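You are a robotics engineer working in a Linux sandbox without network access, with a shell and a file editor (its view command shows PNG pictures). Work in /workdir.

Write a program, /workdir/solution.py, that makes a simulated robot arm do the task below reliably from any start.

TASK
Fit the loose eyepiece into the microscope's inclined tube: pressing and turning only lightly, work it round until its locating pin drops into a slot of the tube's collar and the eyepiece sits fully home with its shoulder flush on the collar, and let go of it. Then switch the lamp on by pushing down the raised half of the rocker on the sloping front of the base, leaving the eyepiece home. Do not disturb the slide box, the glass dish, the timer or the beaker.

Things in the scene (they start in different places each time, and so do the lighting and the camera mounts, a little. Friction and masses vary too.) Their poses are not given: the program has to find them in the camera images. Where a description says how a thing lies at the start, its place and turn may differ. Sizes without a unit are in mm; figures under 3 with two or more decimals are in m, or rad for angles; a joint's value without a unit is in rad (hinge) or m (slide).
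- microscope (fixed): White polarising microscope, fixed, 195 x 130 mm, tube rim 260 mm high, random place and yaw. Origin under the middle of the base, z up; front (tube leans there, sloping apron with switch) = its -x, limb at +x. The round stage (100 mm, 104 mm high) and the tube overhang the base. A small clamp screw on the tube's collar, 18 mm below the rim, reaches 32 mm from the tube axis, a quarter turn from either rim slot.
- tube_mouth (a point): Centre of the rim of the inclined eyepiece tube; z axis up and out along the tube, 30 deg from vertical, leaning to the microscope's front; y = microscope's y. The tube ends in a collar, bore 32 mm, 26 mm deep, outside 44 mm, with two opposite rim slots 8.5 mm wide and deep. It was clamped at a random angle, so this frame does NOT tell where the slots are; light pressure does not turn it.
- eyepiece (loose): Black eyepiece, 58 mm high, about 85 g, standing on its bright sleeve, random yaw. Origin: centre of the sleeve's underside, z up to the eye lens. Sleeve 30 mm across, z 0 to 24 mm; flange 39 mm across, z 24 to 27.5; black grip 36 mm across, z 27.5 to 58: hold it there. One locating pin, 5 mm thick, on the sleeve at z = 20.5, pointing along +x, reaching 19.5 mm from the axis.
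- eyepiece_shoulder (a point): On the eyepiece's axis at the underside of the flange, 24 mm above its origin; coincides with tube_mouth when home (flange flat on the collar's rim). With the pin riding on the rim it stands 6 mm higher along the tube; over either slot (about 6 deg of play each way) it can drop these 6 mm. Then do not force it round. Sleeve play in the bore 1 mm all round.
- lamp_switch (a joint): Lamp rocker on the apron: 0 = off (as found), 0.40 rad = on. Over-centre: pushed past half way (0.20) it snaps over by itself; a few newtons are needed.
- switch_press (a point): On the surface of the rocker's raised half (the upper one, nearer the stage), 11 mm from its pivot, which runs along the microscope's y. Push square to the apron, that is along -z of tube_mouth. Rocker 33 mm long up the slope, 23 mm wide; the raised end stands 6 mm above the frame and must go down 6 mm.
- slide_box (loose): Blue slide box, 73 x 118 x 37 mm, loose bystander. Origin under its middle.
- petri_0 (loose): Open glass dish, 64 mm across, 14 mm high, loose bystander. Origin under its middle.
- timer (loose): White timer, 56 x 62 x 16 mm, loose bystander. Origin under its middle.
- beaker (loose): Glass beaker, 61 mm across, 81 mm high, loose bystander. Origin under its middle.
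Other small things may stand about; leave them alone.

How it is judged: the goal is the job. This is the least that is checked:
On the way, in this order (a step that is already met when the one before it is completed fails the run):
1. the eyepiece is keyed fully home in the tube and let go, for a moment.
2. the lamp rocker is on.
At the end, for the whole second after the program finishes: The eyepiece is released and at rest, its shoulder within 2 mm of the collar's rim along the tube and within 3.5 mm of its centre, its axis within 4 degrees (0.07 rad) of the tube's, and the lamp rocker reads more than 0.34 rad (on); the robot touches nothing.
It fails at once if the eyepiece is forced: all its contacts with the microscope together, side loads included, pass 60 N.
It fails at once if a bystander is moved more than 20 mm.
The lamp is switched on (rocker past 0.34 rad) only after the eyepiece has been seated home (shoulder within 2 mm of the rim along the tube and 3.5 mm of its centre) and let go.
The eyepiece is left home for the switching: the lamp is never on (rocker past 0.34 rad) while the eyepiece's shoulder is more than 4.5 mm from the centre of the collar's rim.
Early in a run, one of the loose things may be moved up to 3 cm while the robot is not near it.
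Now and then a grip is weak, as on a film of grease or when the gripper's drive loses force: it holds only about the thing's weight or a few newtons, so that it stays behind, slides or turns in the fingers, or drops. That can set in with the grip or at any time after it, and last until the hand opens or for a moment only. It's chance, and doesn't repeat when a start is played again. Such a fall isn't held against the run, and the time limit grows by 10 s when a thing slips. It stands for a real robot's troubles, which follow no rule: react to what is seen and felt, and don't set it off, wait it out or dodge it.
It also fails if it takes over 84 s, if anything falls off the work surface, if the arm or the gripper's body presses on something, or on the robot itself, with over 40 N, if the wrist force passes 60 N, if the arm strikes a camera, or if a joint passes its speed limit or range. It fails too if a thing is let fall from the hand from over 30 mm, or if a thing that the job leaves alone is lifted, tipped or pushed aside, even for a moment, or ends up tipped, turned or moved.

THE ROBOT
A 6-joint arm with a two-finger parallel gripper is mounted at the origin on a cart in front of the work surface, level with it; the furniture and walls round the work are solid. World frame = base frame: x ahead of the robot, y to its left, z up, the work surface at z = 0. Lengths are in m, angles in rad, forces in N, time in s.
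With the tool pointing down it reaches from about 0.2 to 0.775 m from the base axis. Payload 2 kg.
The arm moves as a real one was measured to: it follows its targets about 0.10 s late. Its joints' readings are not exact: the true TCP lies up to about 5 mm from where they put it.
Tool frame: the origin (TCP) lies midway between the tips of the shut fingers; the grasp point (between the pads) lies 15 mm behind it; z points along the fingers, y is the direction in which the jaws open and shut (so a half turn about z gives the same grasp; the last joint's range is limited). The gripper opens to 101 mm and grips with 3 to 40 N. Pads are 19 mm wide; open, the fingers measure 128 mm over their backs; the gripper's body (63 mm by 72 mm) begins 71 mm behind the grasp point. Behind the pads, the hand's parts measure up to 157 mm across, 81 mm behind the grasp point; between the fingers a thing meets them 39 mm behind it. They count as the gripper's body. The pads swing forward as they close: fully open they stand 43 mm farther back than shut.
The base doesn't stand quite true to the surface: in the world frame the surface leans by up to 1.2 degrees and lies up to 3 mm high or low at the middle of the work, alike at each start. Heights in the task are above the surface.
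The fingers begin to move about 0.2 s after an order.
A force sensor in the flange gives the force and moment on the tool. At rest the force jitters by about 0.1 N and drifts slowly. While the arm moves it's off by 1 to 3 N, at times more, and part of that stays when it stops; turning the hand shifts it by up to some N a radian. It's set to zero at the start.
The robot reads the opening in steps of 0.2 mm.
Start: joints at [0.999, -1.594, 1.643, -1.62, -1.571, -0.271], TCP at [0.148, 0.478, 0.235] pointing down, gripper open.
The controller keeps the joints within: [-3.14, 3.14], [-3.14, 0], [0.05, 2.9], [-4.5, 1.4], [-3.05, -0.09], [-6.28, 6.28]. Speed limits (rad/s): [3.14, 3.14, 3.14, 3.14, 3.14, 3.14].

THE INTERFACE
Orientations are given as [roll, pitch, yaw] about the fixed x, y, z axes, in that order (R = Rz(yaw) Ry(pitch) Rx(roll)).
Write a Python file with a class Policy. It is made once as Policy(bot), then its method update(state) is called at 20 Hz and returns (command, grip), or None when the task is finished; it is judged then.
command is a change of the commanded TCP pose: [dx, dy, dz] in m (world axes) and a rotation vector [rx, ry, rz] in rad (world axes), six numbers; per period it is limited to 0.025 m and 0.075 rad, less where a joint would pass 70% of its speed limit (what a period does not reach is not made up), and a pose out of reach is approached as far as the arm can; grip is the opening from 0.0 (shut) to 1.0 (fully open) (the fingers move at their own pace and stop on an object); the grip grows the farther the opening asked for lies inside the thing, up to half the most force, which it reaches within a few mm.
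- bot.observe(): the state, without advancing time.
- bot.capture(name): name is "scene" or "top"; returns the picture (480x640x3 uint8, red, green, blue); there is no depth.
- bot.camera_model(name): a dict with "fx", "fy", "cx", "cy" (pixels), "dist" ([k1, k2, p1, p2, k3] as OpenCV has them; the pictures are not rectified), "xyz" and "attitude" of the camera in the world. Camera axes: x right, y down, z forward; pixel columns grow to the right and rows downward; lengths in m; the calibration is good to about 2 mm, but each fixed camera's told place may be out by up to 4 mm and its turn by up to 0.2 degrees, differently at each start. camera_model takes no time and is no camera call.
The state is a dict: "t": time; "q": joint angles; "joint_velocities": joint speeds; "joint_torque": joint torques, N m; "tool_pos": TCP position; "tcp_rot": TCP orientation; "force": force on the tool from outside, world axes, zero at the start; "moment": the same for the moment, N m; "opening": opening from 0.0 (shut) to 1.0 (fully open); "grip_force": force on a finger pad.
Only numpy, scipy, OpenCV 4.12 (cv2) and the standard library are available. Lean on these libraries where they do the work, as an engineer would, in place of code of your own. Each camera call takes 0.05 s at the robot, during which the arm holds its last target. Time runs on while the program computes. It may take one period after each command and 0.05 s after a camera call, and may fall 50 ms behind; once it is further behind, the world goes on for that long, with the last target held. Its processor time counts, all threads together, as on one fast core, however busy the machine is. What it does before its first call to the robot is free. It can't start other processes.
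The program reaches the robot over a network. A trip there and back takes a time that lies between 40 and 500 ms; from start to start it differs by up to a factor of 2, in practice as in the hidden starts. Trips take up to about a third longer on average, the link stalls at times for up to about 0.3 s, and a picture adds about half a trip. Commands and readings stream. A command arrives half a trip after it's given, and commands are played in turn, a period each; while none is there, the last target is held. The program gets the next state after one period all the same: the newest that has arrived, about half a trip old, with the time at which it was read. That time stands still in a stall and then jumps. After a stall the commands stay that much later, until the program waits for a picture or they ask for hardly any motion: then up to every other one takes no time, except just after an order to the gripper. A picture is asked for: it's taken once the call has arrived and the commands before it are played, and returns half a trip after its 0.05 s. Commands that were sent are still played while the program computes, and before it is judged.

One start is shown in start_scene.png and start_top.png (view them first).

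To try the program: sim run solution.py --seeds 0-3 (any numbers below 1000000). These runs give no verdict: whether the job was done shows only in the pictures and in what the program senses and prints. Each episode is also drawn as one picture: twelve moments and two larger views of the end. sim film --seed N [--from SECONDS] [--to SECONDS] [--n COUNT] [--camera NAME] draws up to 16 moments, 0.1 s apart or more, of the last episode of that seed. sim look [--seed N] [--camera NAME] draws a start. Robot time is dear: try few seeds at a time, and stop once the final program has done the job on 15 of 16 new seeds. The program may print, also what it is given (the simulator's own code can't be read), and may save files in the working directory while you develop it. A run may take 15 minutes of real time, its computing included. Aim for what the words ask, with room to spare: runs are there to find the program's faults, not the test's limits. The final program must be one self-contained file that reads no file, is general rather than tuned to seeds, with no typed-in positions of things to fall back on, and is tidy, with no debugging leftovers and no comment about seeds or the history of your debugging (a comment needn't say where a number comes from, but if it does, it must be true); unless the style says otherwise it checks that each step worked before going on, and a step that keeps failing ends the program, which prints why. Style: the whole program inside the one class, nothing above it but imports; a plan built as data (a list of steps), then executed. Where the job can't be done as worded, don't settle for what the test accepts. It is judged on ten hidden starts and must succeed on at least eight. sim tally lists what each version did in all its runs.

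View /workdir/start_scene.png

View /workdir/start_top.png

```bash
cd /workdir; ls -la; sim --help; sim run --help; sim look --help; sim film --help; nproc; python3 -c "import cv2,scipy,numpy;print(cv2.__version__,scipy.__version__,numpy.__version__)"; pip list 2>/dev/null
```

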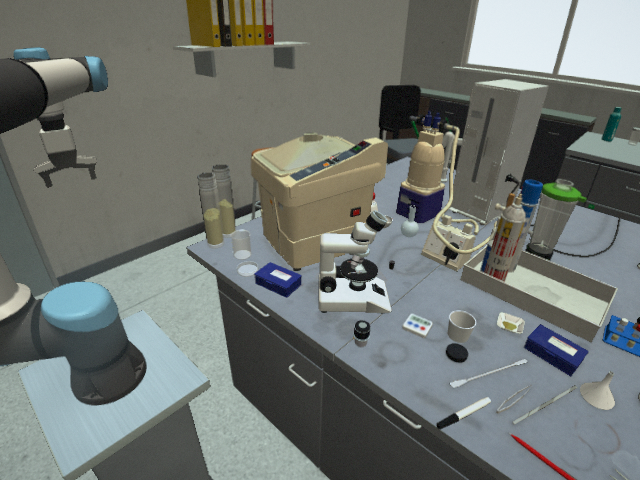

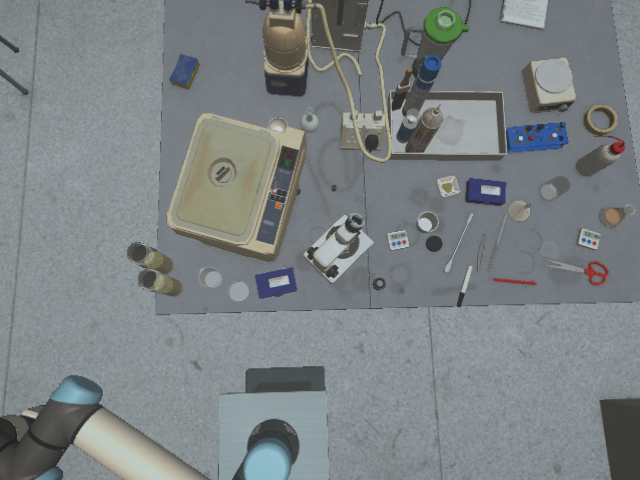

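```text
total 924
drwxr-xr-x  3 agent agent   4096 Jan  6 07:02 .
drwxr-xr-x 23 root  root    4096 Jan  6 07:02 ..
drwxr-xr-x  2 agent agent   4096 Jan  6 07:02 pics
-rw-r--r--  1 agent agent 499569 Jan  1  1970 start_scene.png
-rw-r--r--  1 agent agent 431928 Jan  1  1970 start_top.png
usage: sim [-h] {run,look,film,tally} ...

positional arguments:
  {run,look,film,tally}

options:
  -h, --help            show this help message and exit
usage: sim run [-h] [--seeds SEEDS] [--film] program

positional arguments:
  program

options:
  -h, --help     show this help message and exit
  --seeds SEEDS
  --film
usage: sim look [-h] [--seed SEED] [--camera CAMERA]

options:
  -h, --help       show this help message and exit
  --seed SEED
  --camera CAMERA
usage: sim film [-h] [--seed SEED] [--from START] [--to STOP] [--n N]
                [--camera CAMERA]

options:
  -h, --help       show this help message and exit
  --seed SEED
  --from START
  --to STOP
  --n N
  --camera CAMERA
4
4.12.0 1.16.1 2.3.5
```

```bash
cd /workdir; for s in 0 1 2 3; do sim look --seed $s; done; sim look --seed 0 --camera top; ls -la pics; sim tally
```

```text
picture: /workdir/pics/look_1.png
picture: /workdir/pics/look_2.png
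picture: /workdir/pics/look_3.png
picture: /workdir/pics/look_4.png
picture: /workdir/pics/look_5.png
total 2368
drwxr-xr-x 2 agent agent   4096 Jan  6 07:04 .
drwxr-xr-x 3 agent agent   4096 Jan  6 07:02 ..
-rw-r--r-- 1 agent agent 482883 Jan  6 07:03 look_1.png
-rw-r--r-- 1 agent agent 491572 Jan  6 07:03 look_2.png
-rw-r--r-- 1 agent agent 498788 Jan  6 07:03 look_3.png
-rw-r--r-- 1 agent agent 497964 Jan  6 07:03 look_4.png
-rw-r--r-- 1 agent agent 437486 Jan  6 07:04 look_5.png
no runs yet
```

View /workdir/pics/look_1.png

View /workdir/pics/look_2.png

View /workdir/pics/look_3.png

View /workdir/pics/look_5.png

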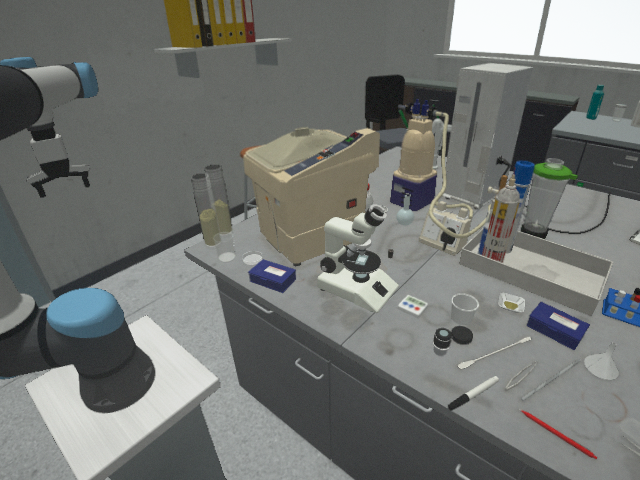

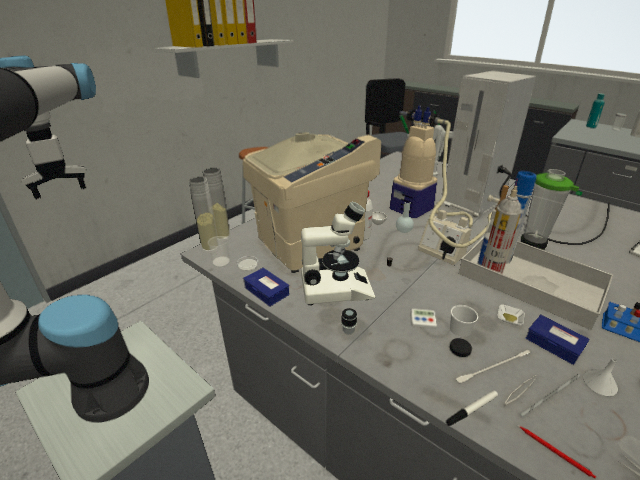

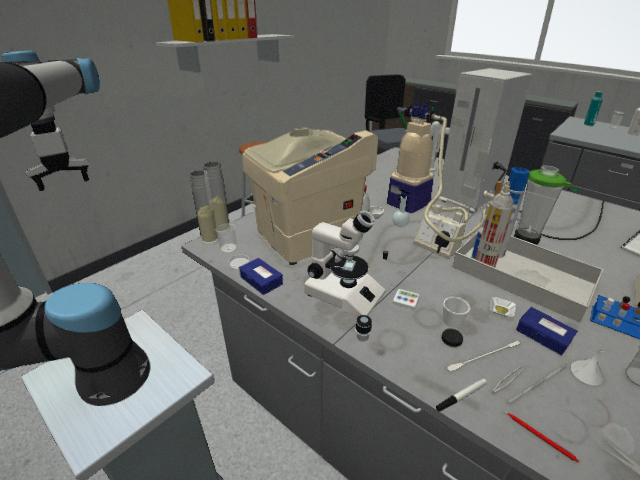

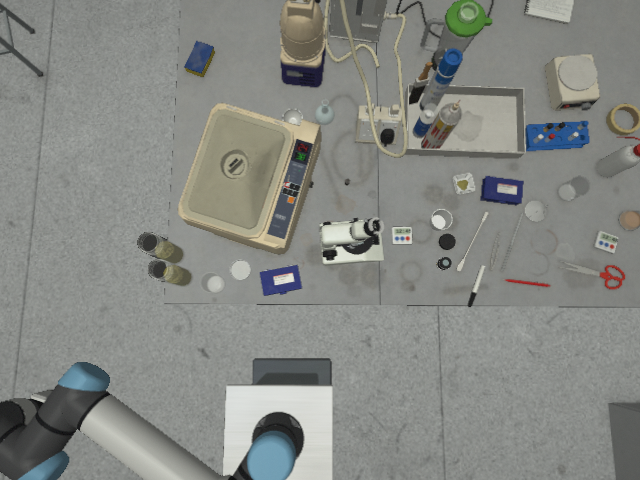

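```bash
cd /workdir; mkdir -p data dev; cat > dev/cap.py <<'E'
import numpy as np, pickle, os, time
class Policy:
    def __init__(s, bot):
        s.bot=bot; s.n=0
    def update(s, st):
        b=s.bot
        d={'st':st}
        for c in ('scene','top'):
            d[c]=[b.capture(c) for _ in range(2)]
            d[c+'_m']=b.camera_model(c)
            print(c,d[c+'_m'], b.observe()['t'])
        k=len([f for f in os.listdir('/workdir/data') if f.startswith('c')])
        name='/workdir/data/c%d_%d.pkl'%(k,int(abs(d['top_m']['xyz'][0])*1e6))
        pickle.dump(d,open(name,'wb'))
        print(name, st)
        return None
E
time sim run dev/cap.py --seeds 0-3; ls data
```

```text
seed 0: ran (2.1 s)
  peaks (forces smoothed over 0.04 s; joint_speed as a share of its limit): {'wrist_N': 0.02, 'joint_speed': 0.0}
  printed:
    scene {'fx': 373.5685551886174, 'fy': 373.5685551886174, 'cx': 321.6120107457015, 'cy': 238.6141510236193, 'dist': array([-0.05882045,  0.        ,  0.        ,  0.        ,  0.        ]), 'xyz': array([-0.09982674, -0.68538387,  0.66836931]), 'attitude': array([-2.11462137,  0.03295359, -0.87443874])} 0.375
    top {'fx': 471.4672704189801, 'fy': 471.4672704189801, 'cx': 316.18382726539454, 'cy': 244.51128262301302, 'dist': array([0.02811872, 0.        , 0.        , 0.        , 0.        ]), 'xyz': array([ 0.34193858, -0.1168372 ,  1.46553489]), 'attitude': array([-2.98078922,  0.00505903, -1.56676106])} 0.7167
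    /workdir/data/c1_341938.pkl {'t': 0.0, 'q': array([ 0.9987  , -1.5939  ,  1.643412, -1.6203  , -1.5708  , -0.271308]), 'joint_velocities': array([ 0.00142434, -0.0009698 , -0.00324   , -0.00080053, -0.00290192,
            0.00021356]), 'joint_torque': array([ 3.37736673e-03, -2.20124330e+01, -2.24859184e+01, -2.38474796e+00,
           -1.20832691e-02,  1.56849710e-03]), 'tool_pos': array([0.14812774, 0.47754312, 0.23498797]), 'tcp_rot': array([3.14159135e+00, 9.00659955e-06, 1.27000800e+00]), 'force': array([0., 0., 0.]), 'moment': array([-3.61136903e-05, -5.08131160e-04,  3.07373823e-04]), 'grip_force': 0.0, 'opening': 0.9991666666666666}
seed 1: ran (1.96 s)
  peaks (forces smoothed over 0.04 s; joint_speed as a share of its limit): {'wrist_N': 0.02, 'joint_speed': 0.0}
  printed:
    scene {'fx': 373.5685551886174, 'fy': 373.5685551886174, 'cx': 321.6120107457015, 'cy': 238.6141510236193, 'dist': array([-0.05882045,  0.        ,  0.        ,  0.        ,  0.        ]), 'xyz': array([-0.0845188 , -0.66761762,  0.6730787 ]), 'attitude': array([-2.11058277,  0.00902794, -0.86818908])} 0.2917
    top {'fx': 471.4672704189801, 'fy': 471.4672704189801, 'cx': 316.18382726539454, 'cy': 244.51128262301302, 'dist': array([0.02811872, 0.        , 0.        , 0.        , 0.        ]), 'xyz': array([ 0.34418706, -0.12826102,  1.46255351]), 'attitude': array([-3.00558758e+00,  2.02797503e-03, -1.59001559e+00])} 0.6167
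    /workdir/data/c2_344187.pkl {'t': 0.0, 'q': array([ 0.9987  , -1.5939  ,  1.6434  , -1.6203  , -1.5708  , -0.271296]), 'joint_velocities': array([-0.00052081,  0.00040139, -0.00282513,  0.00025308,  0.00251082,
            0.00266789]), 'joint_torque': array([ 4.22563527e-03, -2.20175625e+01, -2.24839824e+01, -2.38416705e+00,
           -7.76068135e-03,  3.64652305e-03]), 'tool_pos': array([0.14813003, 0.47754668, 0.23499387]), 'tcp_rot': array([ 3.14158813e+00, -2.55450898e-06,  1.26999600e+00]), 'force': array([0., 0., 0.]), 'moment': array([0.00588953, 0.00392613, 0.00221924]), 'grip_force': 0.0, 'opening': 0.9991666666666666}
seed 2: ran (2.32 s)
  peaks (forces smoothed over 0.04 s; joint_speed as a share of its limit): {'wrist_N': 0.02, 'joint_speed': 0.0}
  printed:
    scene {'fx': 373.5685551886174, 'fy': 373.5685551886174, 'cx': 321.6120107457015, 'cy': 238.6141510236193, 'dist': array([-0.05882045,  0.        ,  0.        ,  0.        ,  0.        ]), 'xyz': array([-0.10384611, -0.68737352,  0.67893176]), 'attitude': array([-2.1211606 ,  0.00220265, -0.86434244])} 0.4833
    top {'fx': 471.4672704189801, 'fy': 471.4672704189801, 'cx': 316.18382726539454, 'cy': 244.51128262301302, 'dist': array([0.02811872, 0.        , 0.        , 0.        , 0.        ]), 'xyz': array([ 0.32871751, -0.13502608,  1.48914551]), 'attitude': array([-2.98641801,  0.01424251, -1.59961868])} 0.95
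    /workdir/data/c3_328717.pkl {'t': 0.0, 'q': array([ 0.998712, -1.5939  ,  1.6434  , -1.6203  , -1.5708  , -0.271296]), 'joint_velocities': array([-0.00087158, -0.00135481,  0.00136559,  0.00138503,  0.00114787,
           -0.00185474]), 'joint_torque': array([ 3.39141918e-03, -2.20210105e+01, -2.24860713e+01, -2.38482595e+00,
           -1.17283266e-02, -2.81392746e-03]), 'tool_pos': array([0.1481243 , 0.47754846, 0.23499387]), 'tcp_rot': array([ 3.14158813e+00, -2.55450898e-06,  1.27000800e+00]), 'force': array([0., 0., 0.]), 'moment': array([-9.04109535e-05,  8.55619904e-04,  6.45217367e-04]), 'grip_force': 0.0, 'opening': 0.9991666666666666}
seed 3: ran (2.02 s)
  peaks (forces smoothed over 0.04 s; joint_speed as a share of its limit): {'wrist_N': 0.02, 'joint_speed': 0.0}
  printed:
    scene {'fx': 373.5685551886174, 'fy': 373.5685551886174, 'cx': 321.6120107457015, 'cy': 238.6141510236193, 'dist': array([-0.05882045,  0.        ,  0.        ,  0.        ,  0.        ]), 'xyz': array([-0.09494205, -0.67617985,  0.68312999]), 'attitude': array([-2.11102069, -0.01707712, -0.83159663])} 0.3167
    top {'fx': 471.4672704189801, 'fy': 471.4672704189801, 'cx': 316.18382726539454, 'cy': 244.51128262301302, 'dist': array([0.02811872, 0.        , 0.        , 0.        , 0.        ]), 'xyz': array([ 0.34419846, -0.13554218,  1.48447351]), 'attitude': array([-2.9983771 ,  0.01302144, -1.58326806])} 0.675
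    /workdir/data/c0_344198.pkl {'t': 0.0, 'q': array([ 0.9987  , -1.5939  ,  1.6434  , -1.6203  , -1.570788, -0.271296]), 'joint_velocities': array([-0.00133481,  0.00131096, -0.00011531,  0.00194496, -0.0011122 ,
           -0.00119418]), 'joint_torque': array([ 1.17447777e-04, -2.20268037e+01, -2.24869526e+01, -2.38043739e+00,
           -9.88243242e-03, -5.57151559e-04]), 'tool_pos': array([0.14812667, 0.47754885, 0.23499387]), 'tcp_rot': array([-3.14158562e+00, -5.77027209e-06,  1.26999600e+00]), 'force': array([0., 0., 0.]), 'moment': array([-0.0046365 ,  0.0007262 ,  0.00353452]), 'grip_force': 0.0, 'opening': 0.9991666666666666}
4 run
c0_344198.pkl
c1_341938.pkl
c2_344187.pkl
c3_328717.pkl

real	0m11.234s
user	0m0.047s
sys	0m0.021s
```

```bash
cd /workdir; sed -i '/print(c,/d; s/print(name, st)/print(name)/' dev/cap.py; sed -i "s#name='/workdir/data/c%d_%d.pkl'%(k,#name='/workdir/data/c_%d.pkl'%(#" dev/cap.py; cd data; for f in c?_*; do mv $f c_${f#*_}; done; cd ..; sim run dev/cap.py --seeds 4-15 > dev/cap.log; python3 - <<'E'
import re,os
m={0:'341938',1:'344187',2:'328717',3:'344198'}
t=open('dev/cap.log').read()
for s,n in re.findall(r'seed (\d+):.*?c_(\d+)\.pkl',t,re.S): m[int(s)]=n
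for s,n in m.items(): os.rename(f'data/c_{n}.pkl',f'data/s{s}.pkl')
E
cat > dev/common.py <<'E'
import numpy as np, pickle, cv2
from scipy.spatial.transform import Rotation as Ro
def load(s): return pickle.load(open(f'/workdir/data/s{s}.pkl','rb'))
def proj(m,P):
    P=np.asarray(P,float); R=Ro.from_euler('xyz',m['attitude']).as_matrix()
    c=(P-m['xyz'])@R; x=c[...,:2]/c[...,2:]; r2=(x*x).sum(-1,keepdims=True)
    return x*(1+m['dist'][0]*r2)*[m['fx'],m['fy']]+[m['cx'],m['cy']]
def ray(m,uv):
    K=np.array([[m['fx'],0,m['cx']],[0,m['fy'],m['cy']],[0,0,1]])
    x=cv2.undistortPoints(np.asarray(uv,float).reshape(-1,1,2),K,m['dist']).reshape(-1,2)
    R=Ro.from_euler('xyz',m['attitude']).as_matrix()
    d=np.c_[x,np.ones(len(x))]@R.T
    return d/np.linalg.norm(d,axis=1,keepdims=True)
def onz(m,uv,z):
    d=ray(m,uv); return m['xyz']+d*((z-m['xyz'][2])/d[:,2])[:,None]
def crop(im,c,w,h,k):
    M=np.array([[k,0,-k*(c[0]-w/2)],[0,k,-k*(c[1]-h/2)]],float)
    return cv2.warpAffine(im,M,(int(w*k),int(h*k)),flags=cv2.INTER_CUBIC)
def tile(ims,n):
    while len(ims)%n: ims.append(np.zeros_like(ims[0]))
    return np.vstack([np.hstack(ims[i:i+n]) for i in range(0,len(ims),n)])
def save(n,im): cv2.imwrite('/workdir/pics/'+n+'.png',np.ascontiguousarray(im[...,::-1]))
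E
cd dev; python3 - <<'E'
from common import *
for c,w,h,k in(('scene',200,160,2.4),('top',200,130,2.4)):
    ims=[]
    for s in range(16):
        d=load(s); ims.append(crop(d[c][0],proj(d[c+'_m'],[.5,-.37,.06]),w,h,k))
    save('all_'+c,tile(ims,4))
d=load(0); print((d['top'][0].astype(float)-d['top'][1]).std())
E
```

View /workdir/pics/all_scene.png

View /workdir/pics/all_top.png

```text
1.2035168706980326
```

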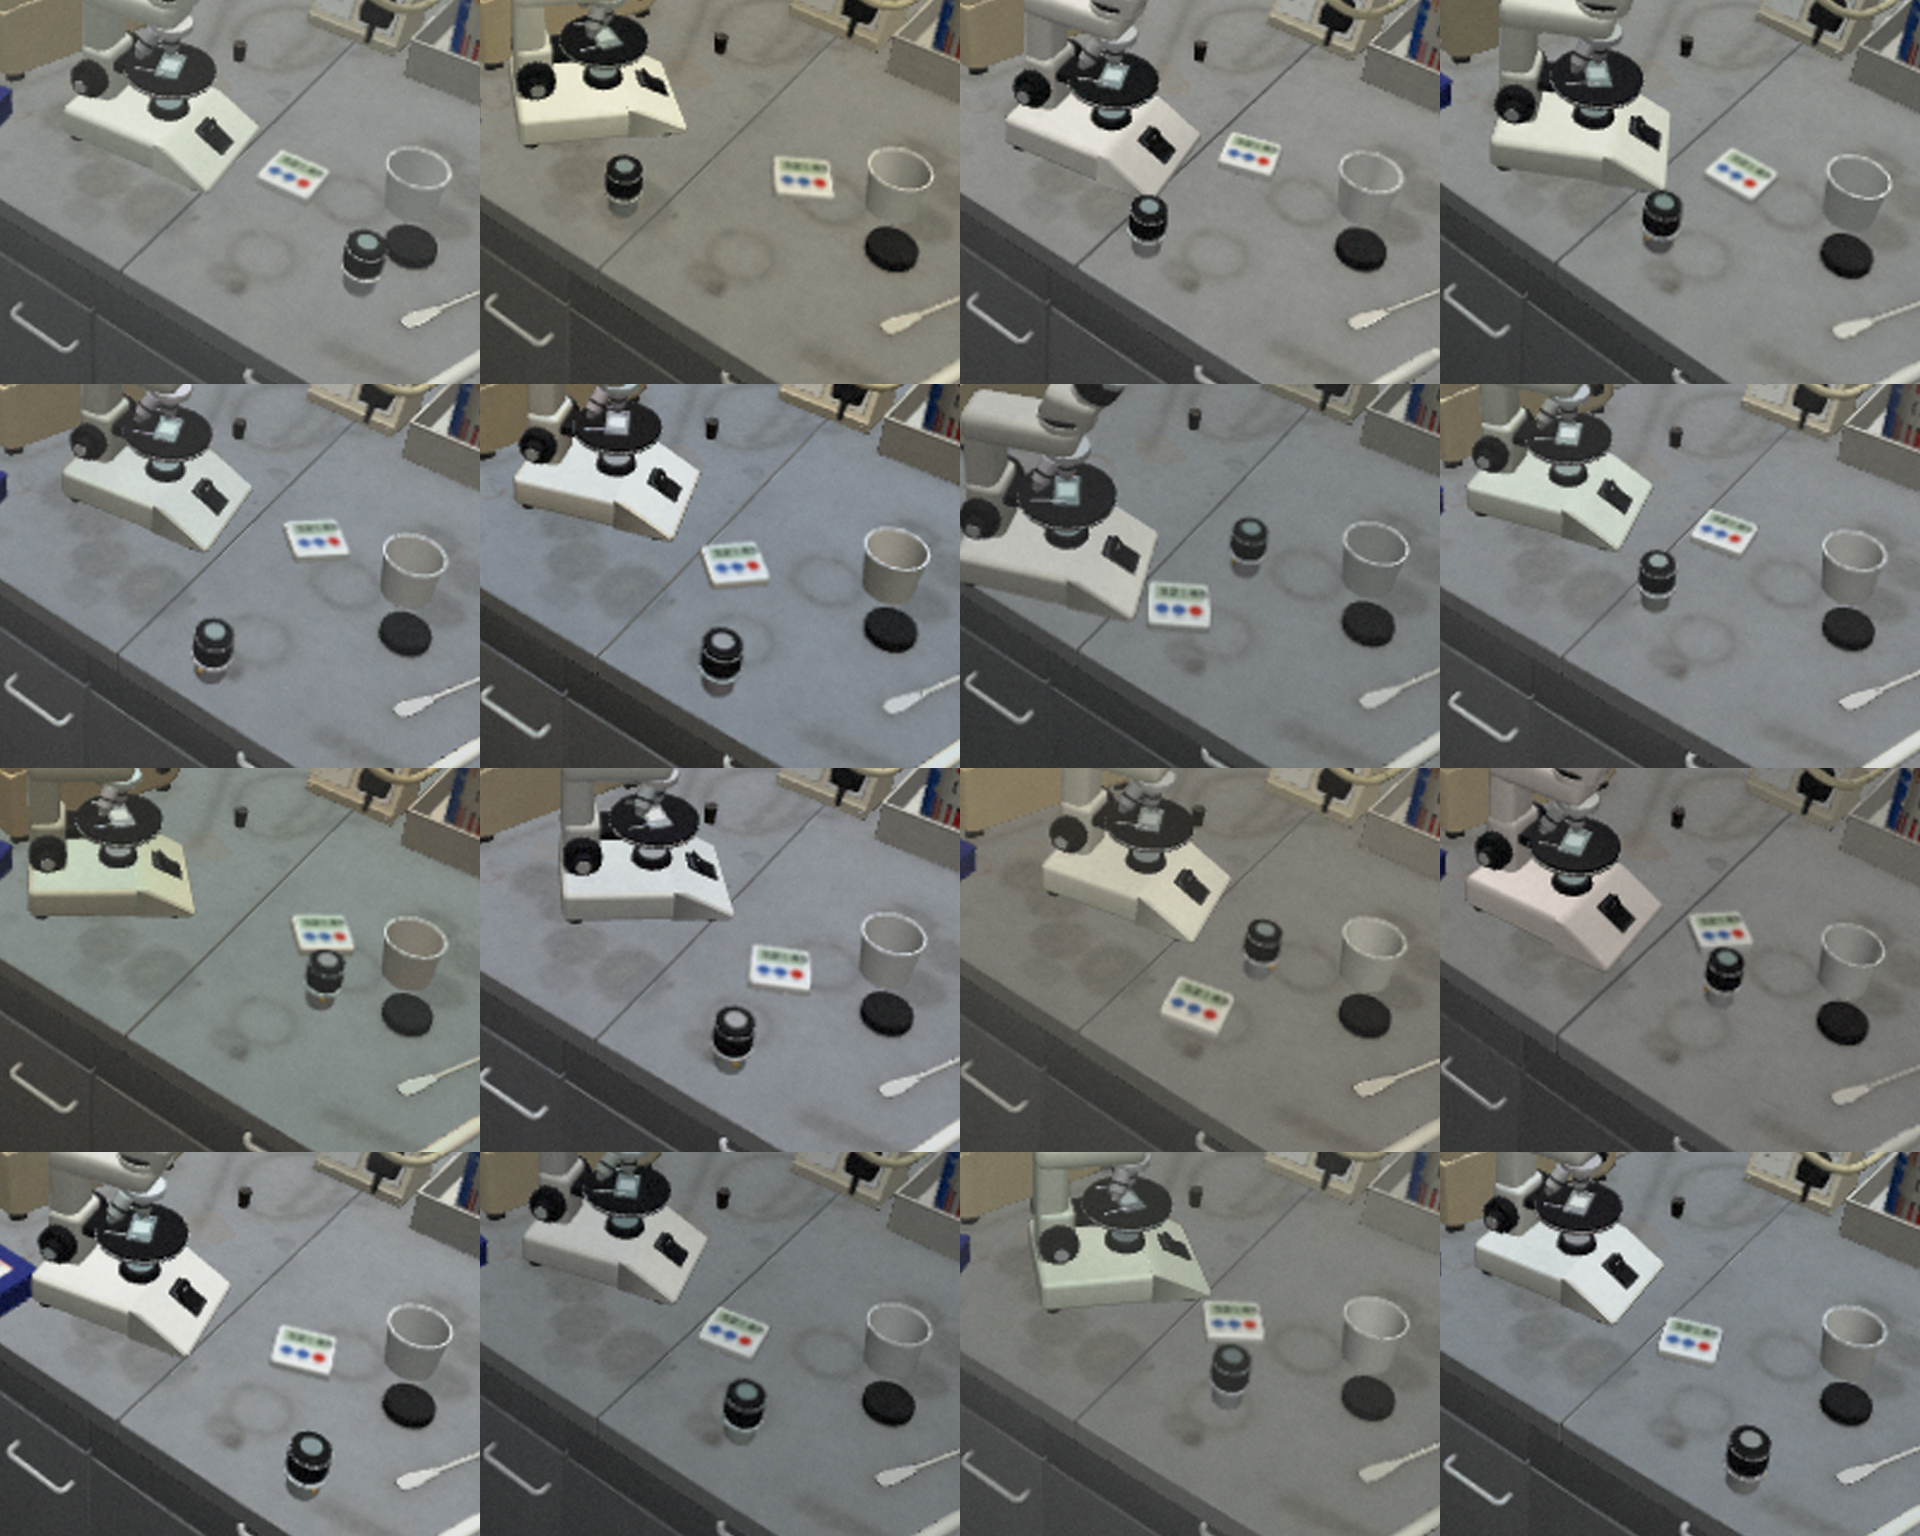

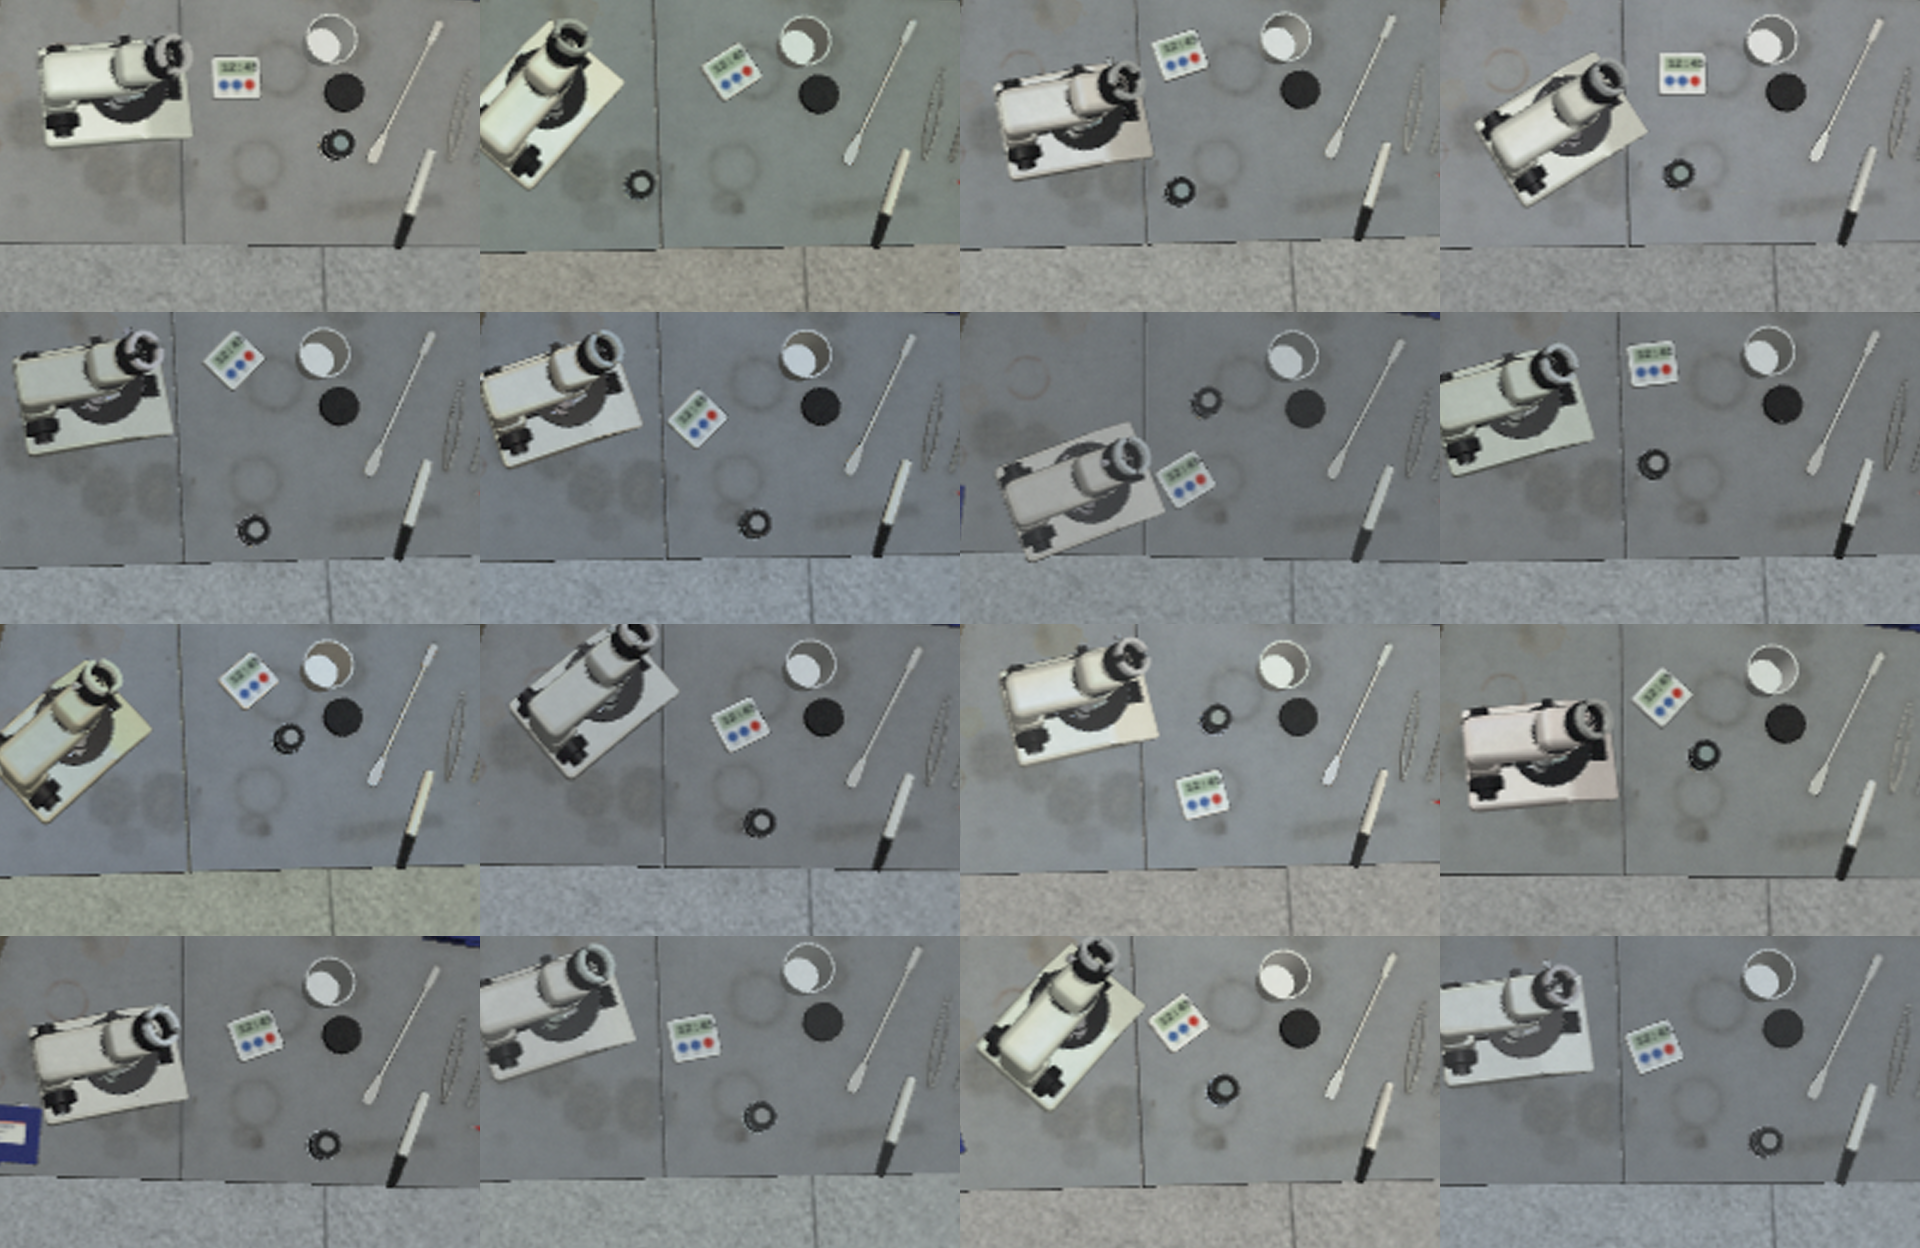

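```bash
cd /workdir/dev; python3 - <<'E'
from common import *
ims=[]
for s in (0,1,5,6,9,11):
    d=load(s); im=(np.mean(d['scene'],0)).astype(np.uint8); ims.append(crop(im,proj(d['scene_m'],[.52,-.22,.12]),105,135,6))
save('z_scene',tile(ims,3))
ims=[]
for s in (0,1,5,6,9,11):
    d=load(s); im=(np.mean(d['top'],0)).astype(np.uint8); ims.append(crop(im,proj(d['top_m'],[.52,-.22,.12]),105,105,6))
save('z_top',tile(ims,3))
E
```

View /workdir/pics/z_scene.png

View /workdir/pics/z_top.png

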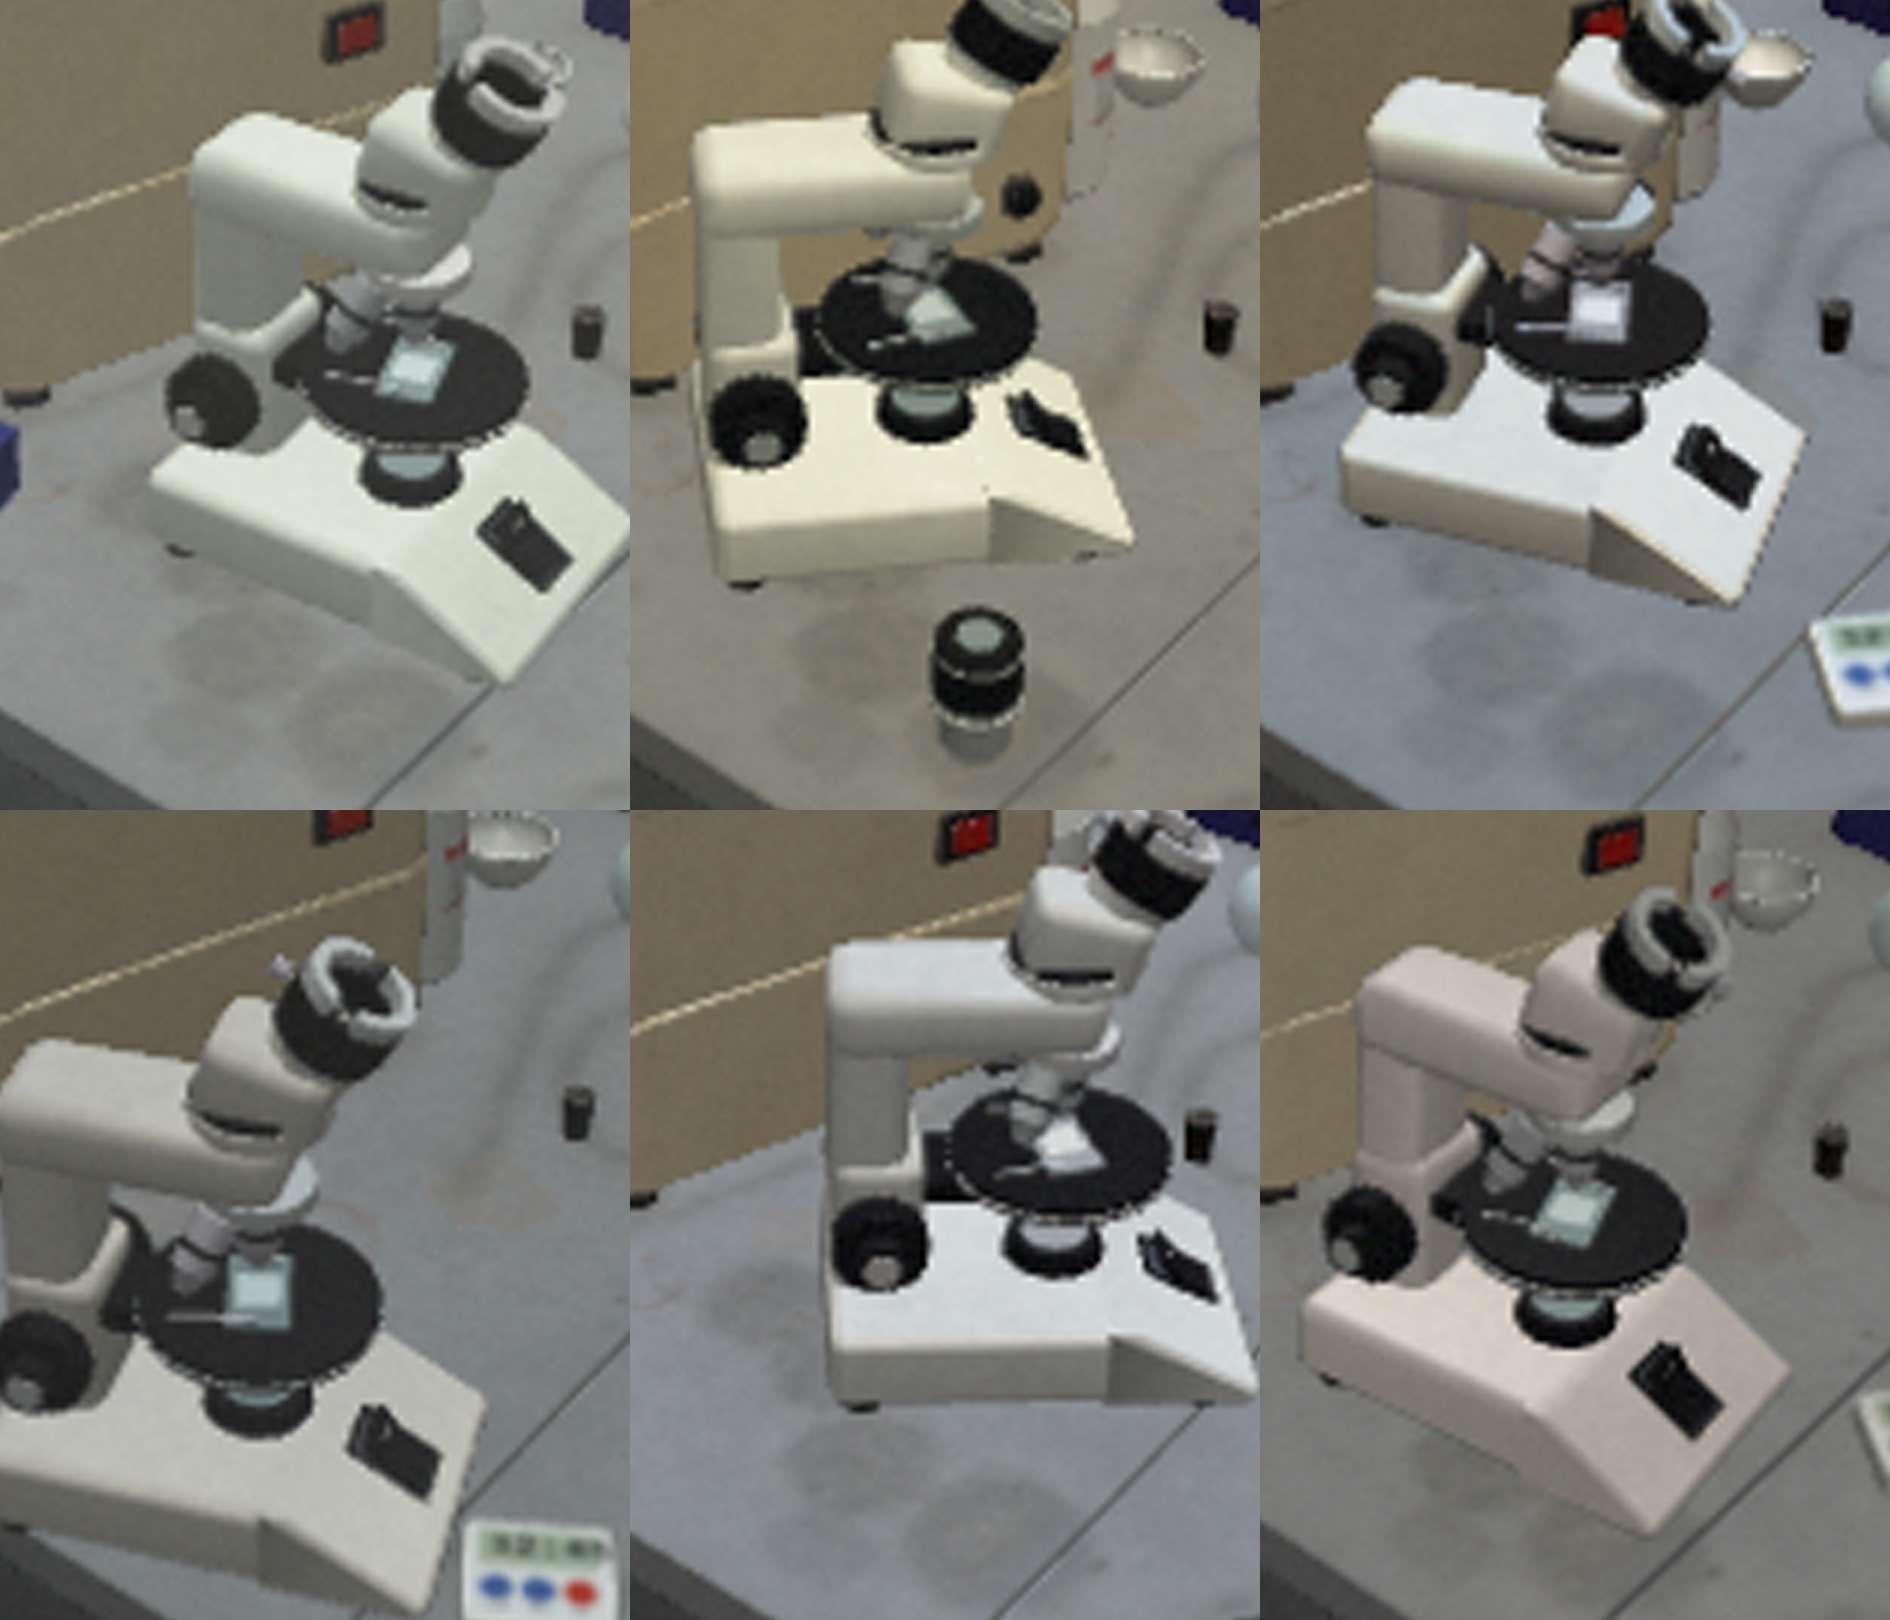

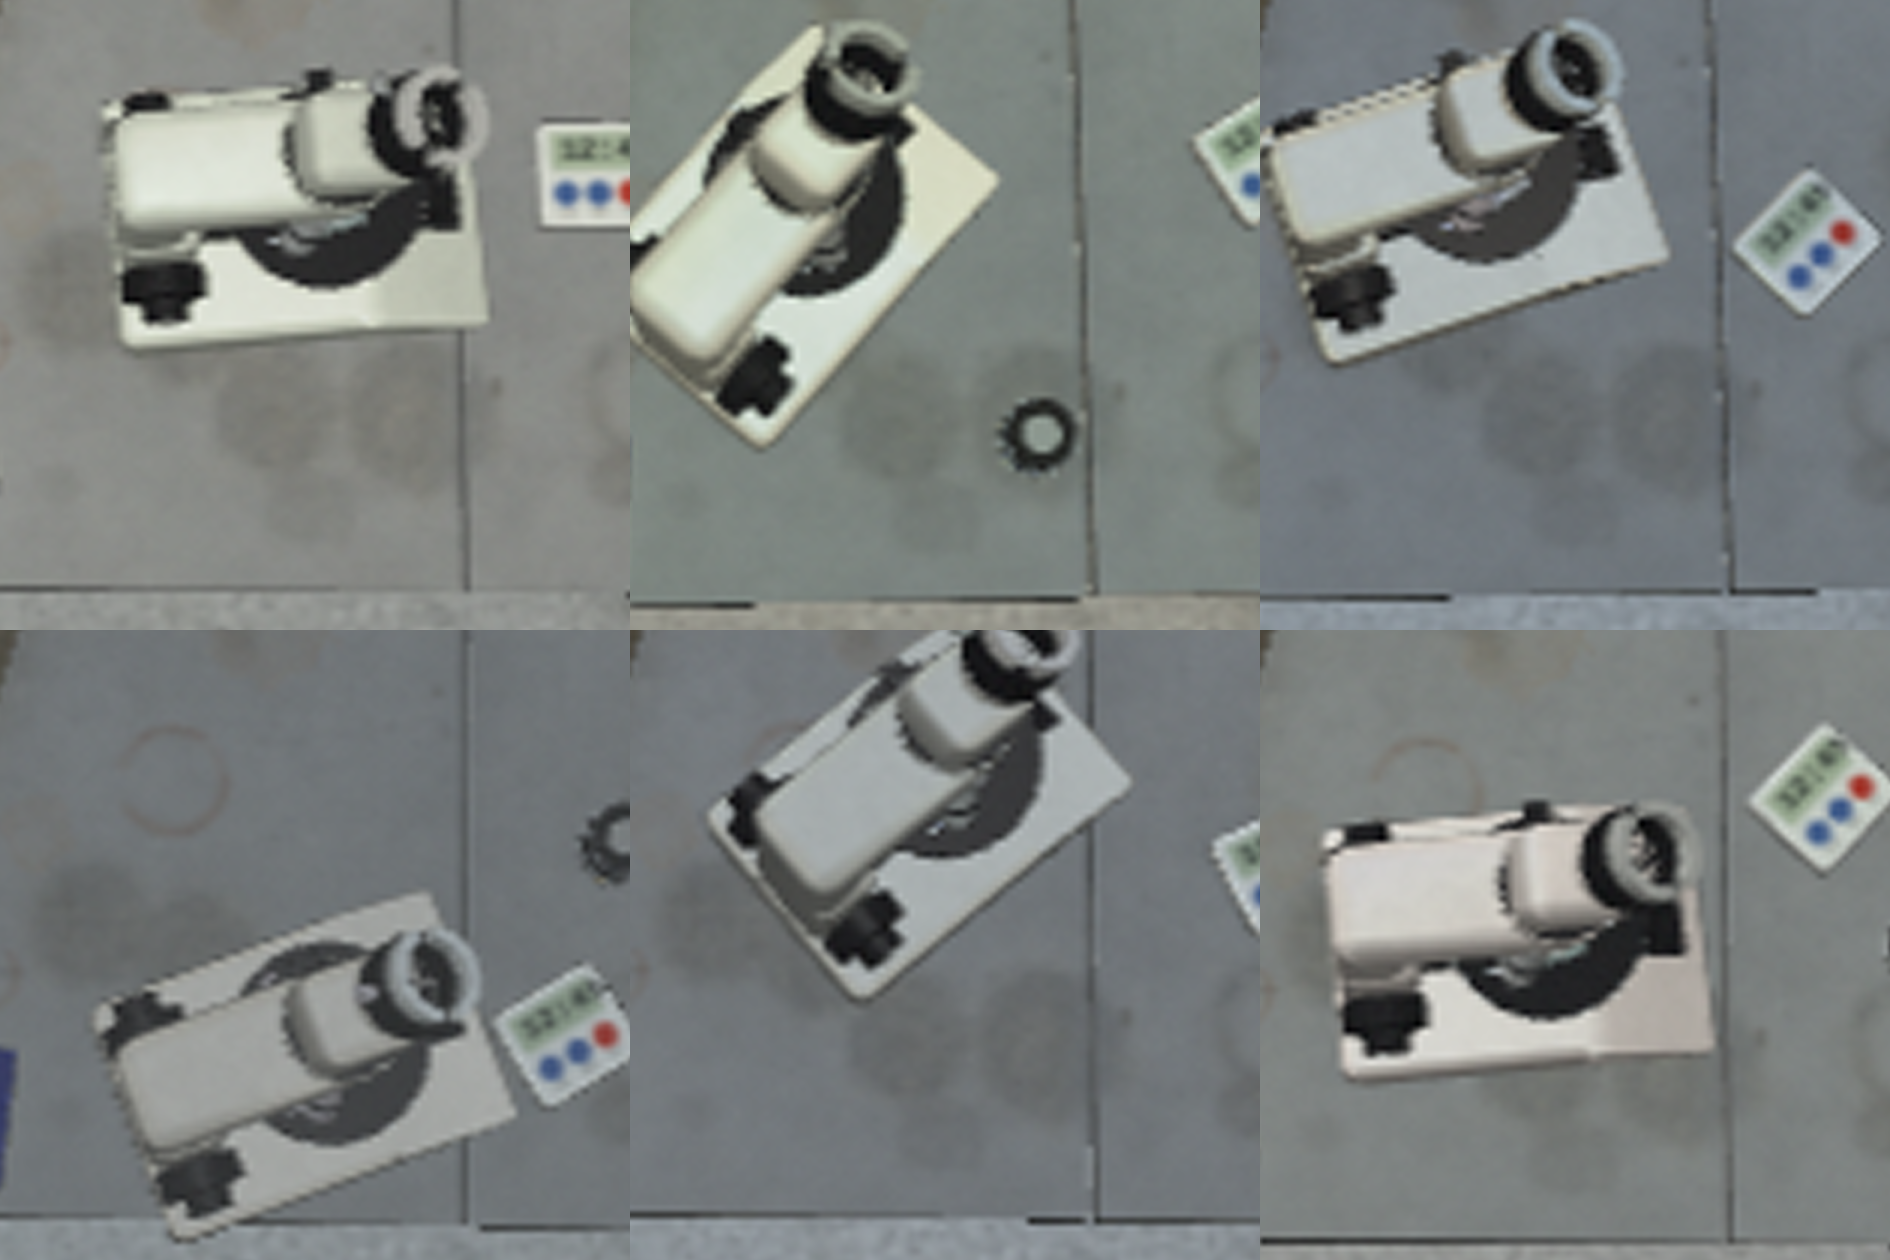

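```bash
cd /workdir/dev; cat >> common.py <<'E'
def tri(ms,uvs):
    A=np.zeros((3,3));b=np.zeros(3)
    for m,uv in zip(ms,uvs):
        d=ray(m,uv)[0];Pm=np.eye(3)-np.outer(d,d);A+=Pm;b+=Pm@m['xyz']
    return np.linalg.solve(A,b)
def fk(q,tool=0.0,all=False):
    d=[.1625,0,0,.1333,.0997,.0996];a=[0,-.425,-.3922,0,0,0];al=[np.pi/2,0,0,np.pi/2,-np.pi/2,0]
    T=np.diag([-1.,-1,1,1]);o=[]
    for i in range(6):
        c,s,ca,sa=np.cos(q[i]),np.sin(q[i]),np.cos(al[i]),np.sin(al[i])
        T=T@np.array([[c,-s*ca,s*sa,a[i]*c],[s,c*ca,-c*sa,a[i]*s],[0,sa,ca,d[i]],[0,0,0,1]]);o.append(T)
    T=T.copy();T[:3,3]+=T[:3,2]*tool
    return o+[T] if all else T
E
python3 - <<'E'
from common import *
np.set_printoptions(precision=4,suppress=True)
d=load(0);print(fk(d['st']['q']),d['st']['tool_pos'],Ro.from_euler('xyz',d['st']['tcp_rot']).as_matrix())
def run(s,ox,oy,oyt,pts,mono):
    d=load(s);ms=[d['scene_m'],d['top_m']]
    cs=proj(ms[0],[.52,-.22,.12])-[52.5,67.5];ct=proj(ms[1],[.52,-.22,.12])-52.5
    S=lambda p:cs+(np.array(p)-[ox,oy])/6; T=lambda p:ct+(np.array(p)-[ox,oyt])/6
    P={k:tri(ms,[S(a),T(b)]) for k,(a,b) in pts.items()}
    ex=P['bn']-P['fn'];ex[2]=0;L=np.linalg.norm(ex);ex/=L;ey=np.cross([0,0,1],ex)
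    o=(P['bn']+P['fn'])/2-.065*ey;o[2]=0
    R=np.c_[ex,ey,[0,0,1]]
    print(s,o,np.degrees(np.arctan2(ex[1],ex[0])),L)
    for k in P:print(k,(P[k]-o)@R*1000)
    for k,(p,y) in mono.items():
        r=ray(ms[0],S(p))[0]@R;c=(ms[0]['xyz']-o)@R;print(k,1000*(c+r*(y-c[1])/r[1]))
run(0,0,0,0,dict(fn=((503,684),(488,324)),bn=((150,482),(120,350)),ap=((378,570),(372,330)),mouth=((512,75),(441,113)),knob=((185,420),(163,322))),dict(sw=((525,545),0),stage=((415,378),0),lamp=((409,463),0),apf=((528,420),-.065)))
run(5,1260,0,0,dict(fn=((1737,603),(1668,260)),bn=((1342,455),(1332,366)),mouth=((1695,15),(1574,65)),knob=((1383,390),(1362,328)),sw=((1717,467),(1590,152))),dict(sw=((1717,467),0),stage=((1600,322),0),lamp=((1597,405),0),ap=((1592,510),.065),ff=((1805,437),-.065)))
run(6,0,810,630,dict(fn=((420,1612),(517,1112)),ff=((486,1405),(425,892)),bn=((-60,1450),(178,1243)),mouth=((360,985),(432,975))),dict(sw=((393,1452),0),stage=((262,1302),0),lamp=((260,1393),0),ap=((260,1518),.065)))
E
```

```text
[[ 0.9551 -0.2963 -0.      0.1487]
 [-0.2963 -0.9551 -0.      0.4771]
 [ 0.      0.     -1.      0.4684]
 [ 0.      0.      0.      1.    ]] [0.1481 0.4775 0.235 ] [[ 0.2963  0.9551 -0.    ]
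 [ 0.9551 -0.2963 -0.    ]
 [-0.      0.     -1.    ]]
0 [ 0.5858 -0.2169  0.    ] 94.67639119254017 0.1886539760872751
fn [-94.327   65.      10.9491]
bn [94.327  65.     40.7326]
ap [-31.4744  66.9688  46.6082]
mouth [-48.3616  -0.5704 260.3375]
knob [74.4826 59.0478 80.4101]
sw [-67.315    0.      30.4113]
stage [-8.7481  0.     99.561 ]
lamp [-6.8616  0.     51.818 ]
apf [-33.8591 -65.      46.9601]
5 [ 0.5975 -0.1683  0.    ] 107.82946558058505 0.18708397582618605
fn [-93.542   65.      12.9394]
bn [93.542  65.     45.2607]
mouth [-46.8027   0.648  262.1135]
knob [74.5808 56.7429 80.9817]
sw [-68.7706   1.5301  35.5981]
sw [-66.0388   0.      33.282 ]
stage [ -8.1849   0.     100.5133]
lamp [-7.6861  0.     54.0217]
ap [-26.3441  65.      46.3784]
ff [-93.5171 -65.      11.4526]
6 [ 0.4687 -0.2147  0.    ] 113.52925256304012 0.19344538124550836
fn [-96.7227  65.      19.0114]
ff [-100.1419  -59.9617   18.0091]
bn [96.7227 65.     60.4202]
mouth [-51.7137   2.2687 265.2504]
sw [-69.8884   0.      38.0305]
stage [-13.845    0.     107.0359]
lamp [-12.9035   0.      57.7832]
ap [-29.3465  65.      52.9519]
```

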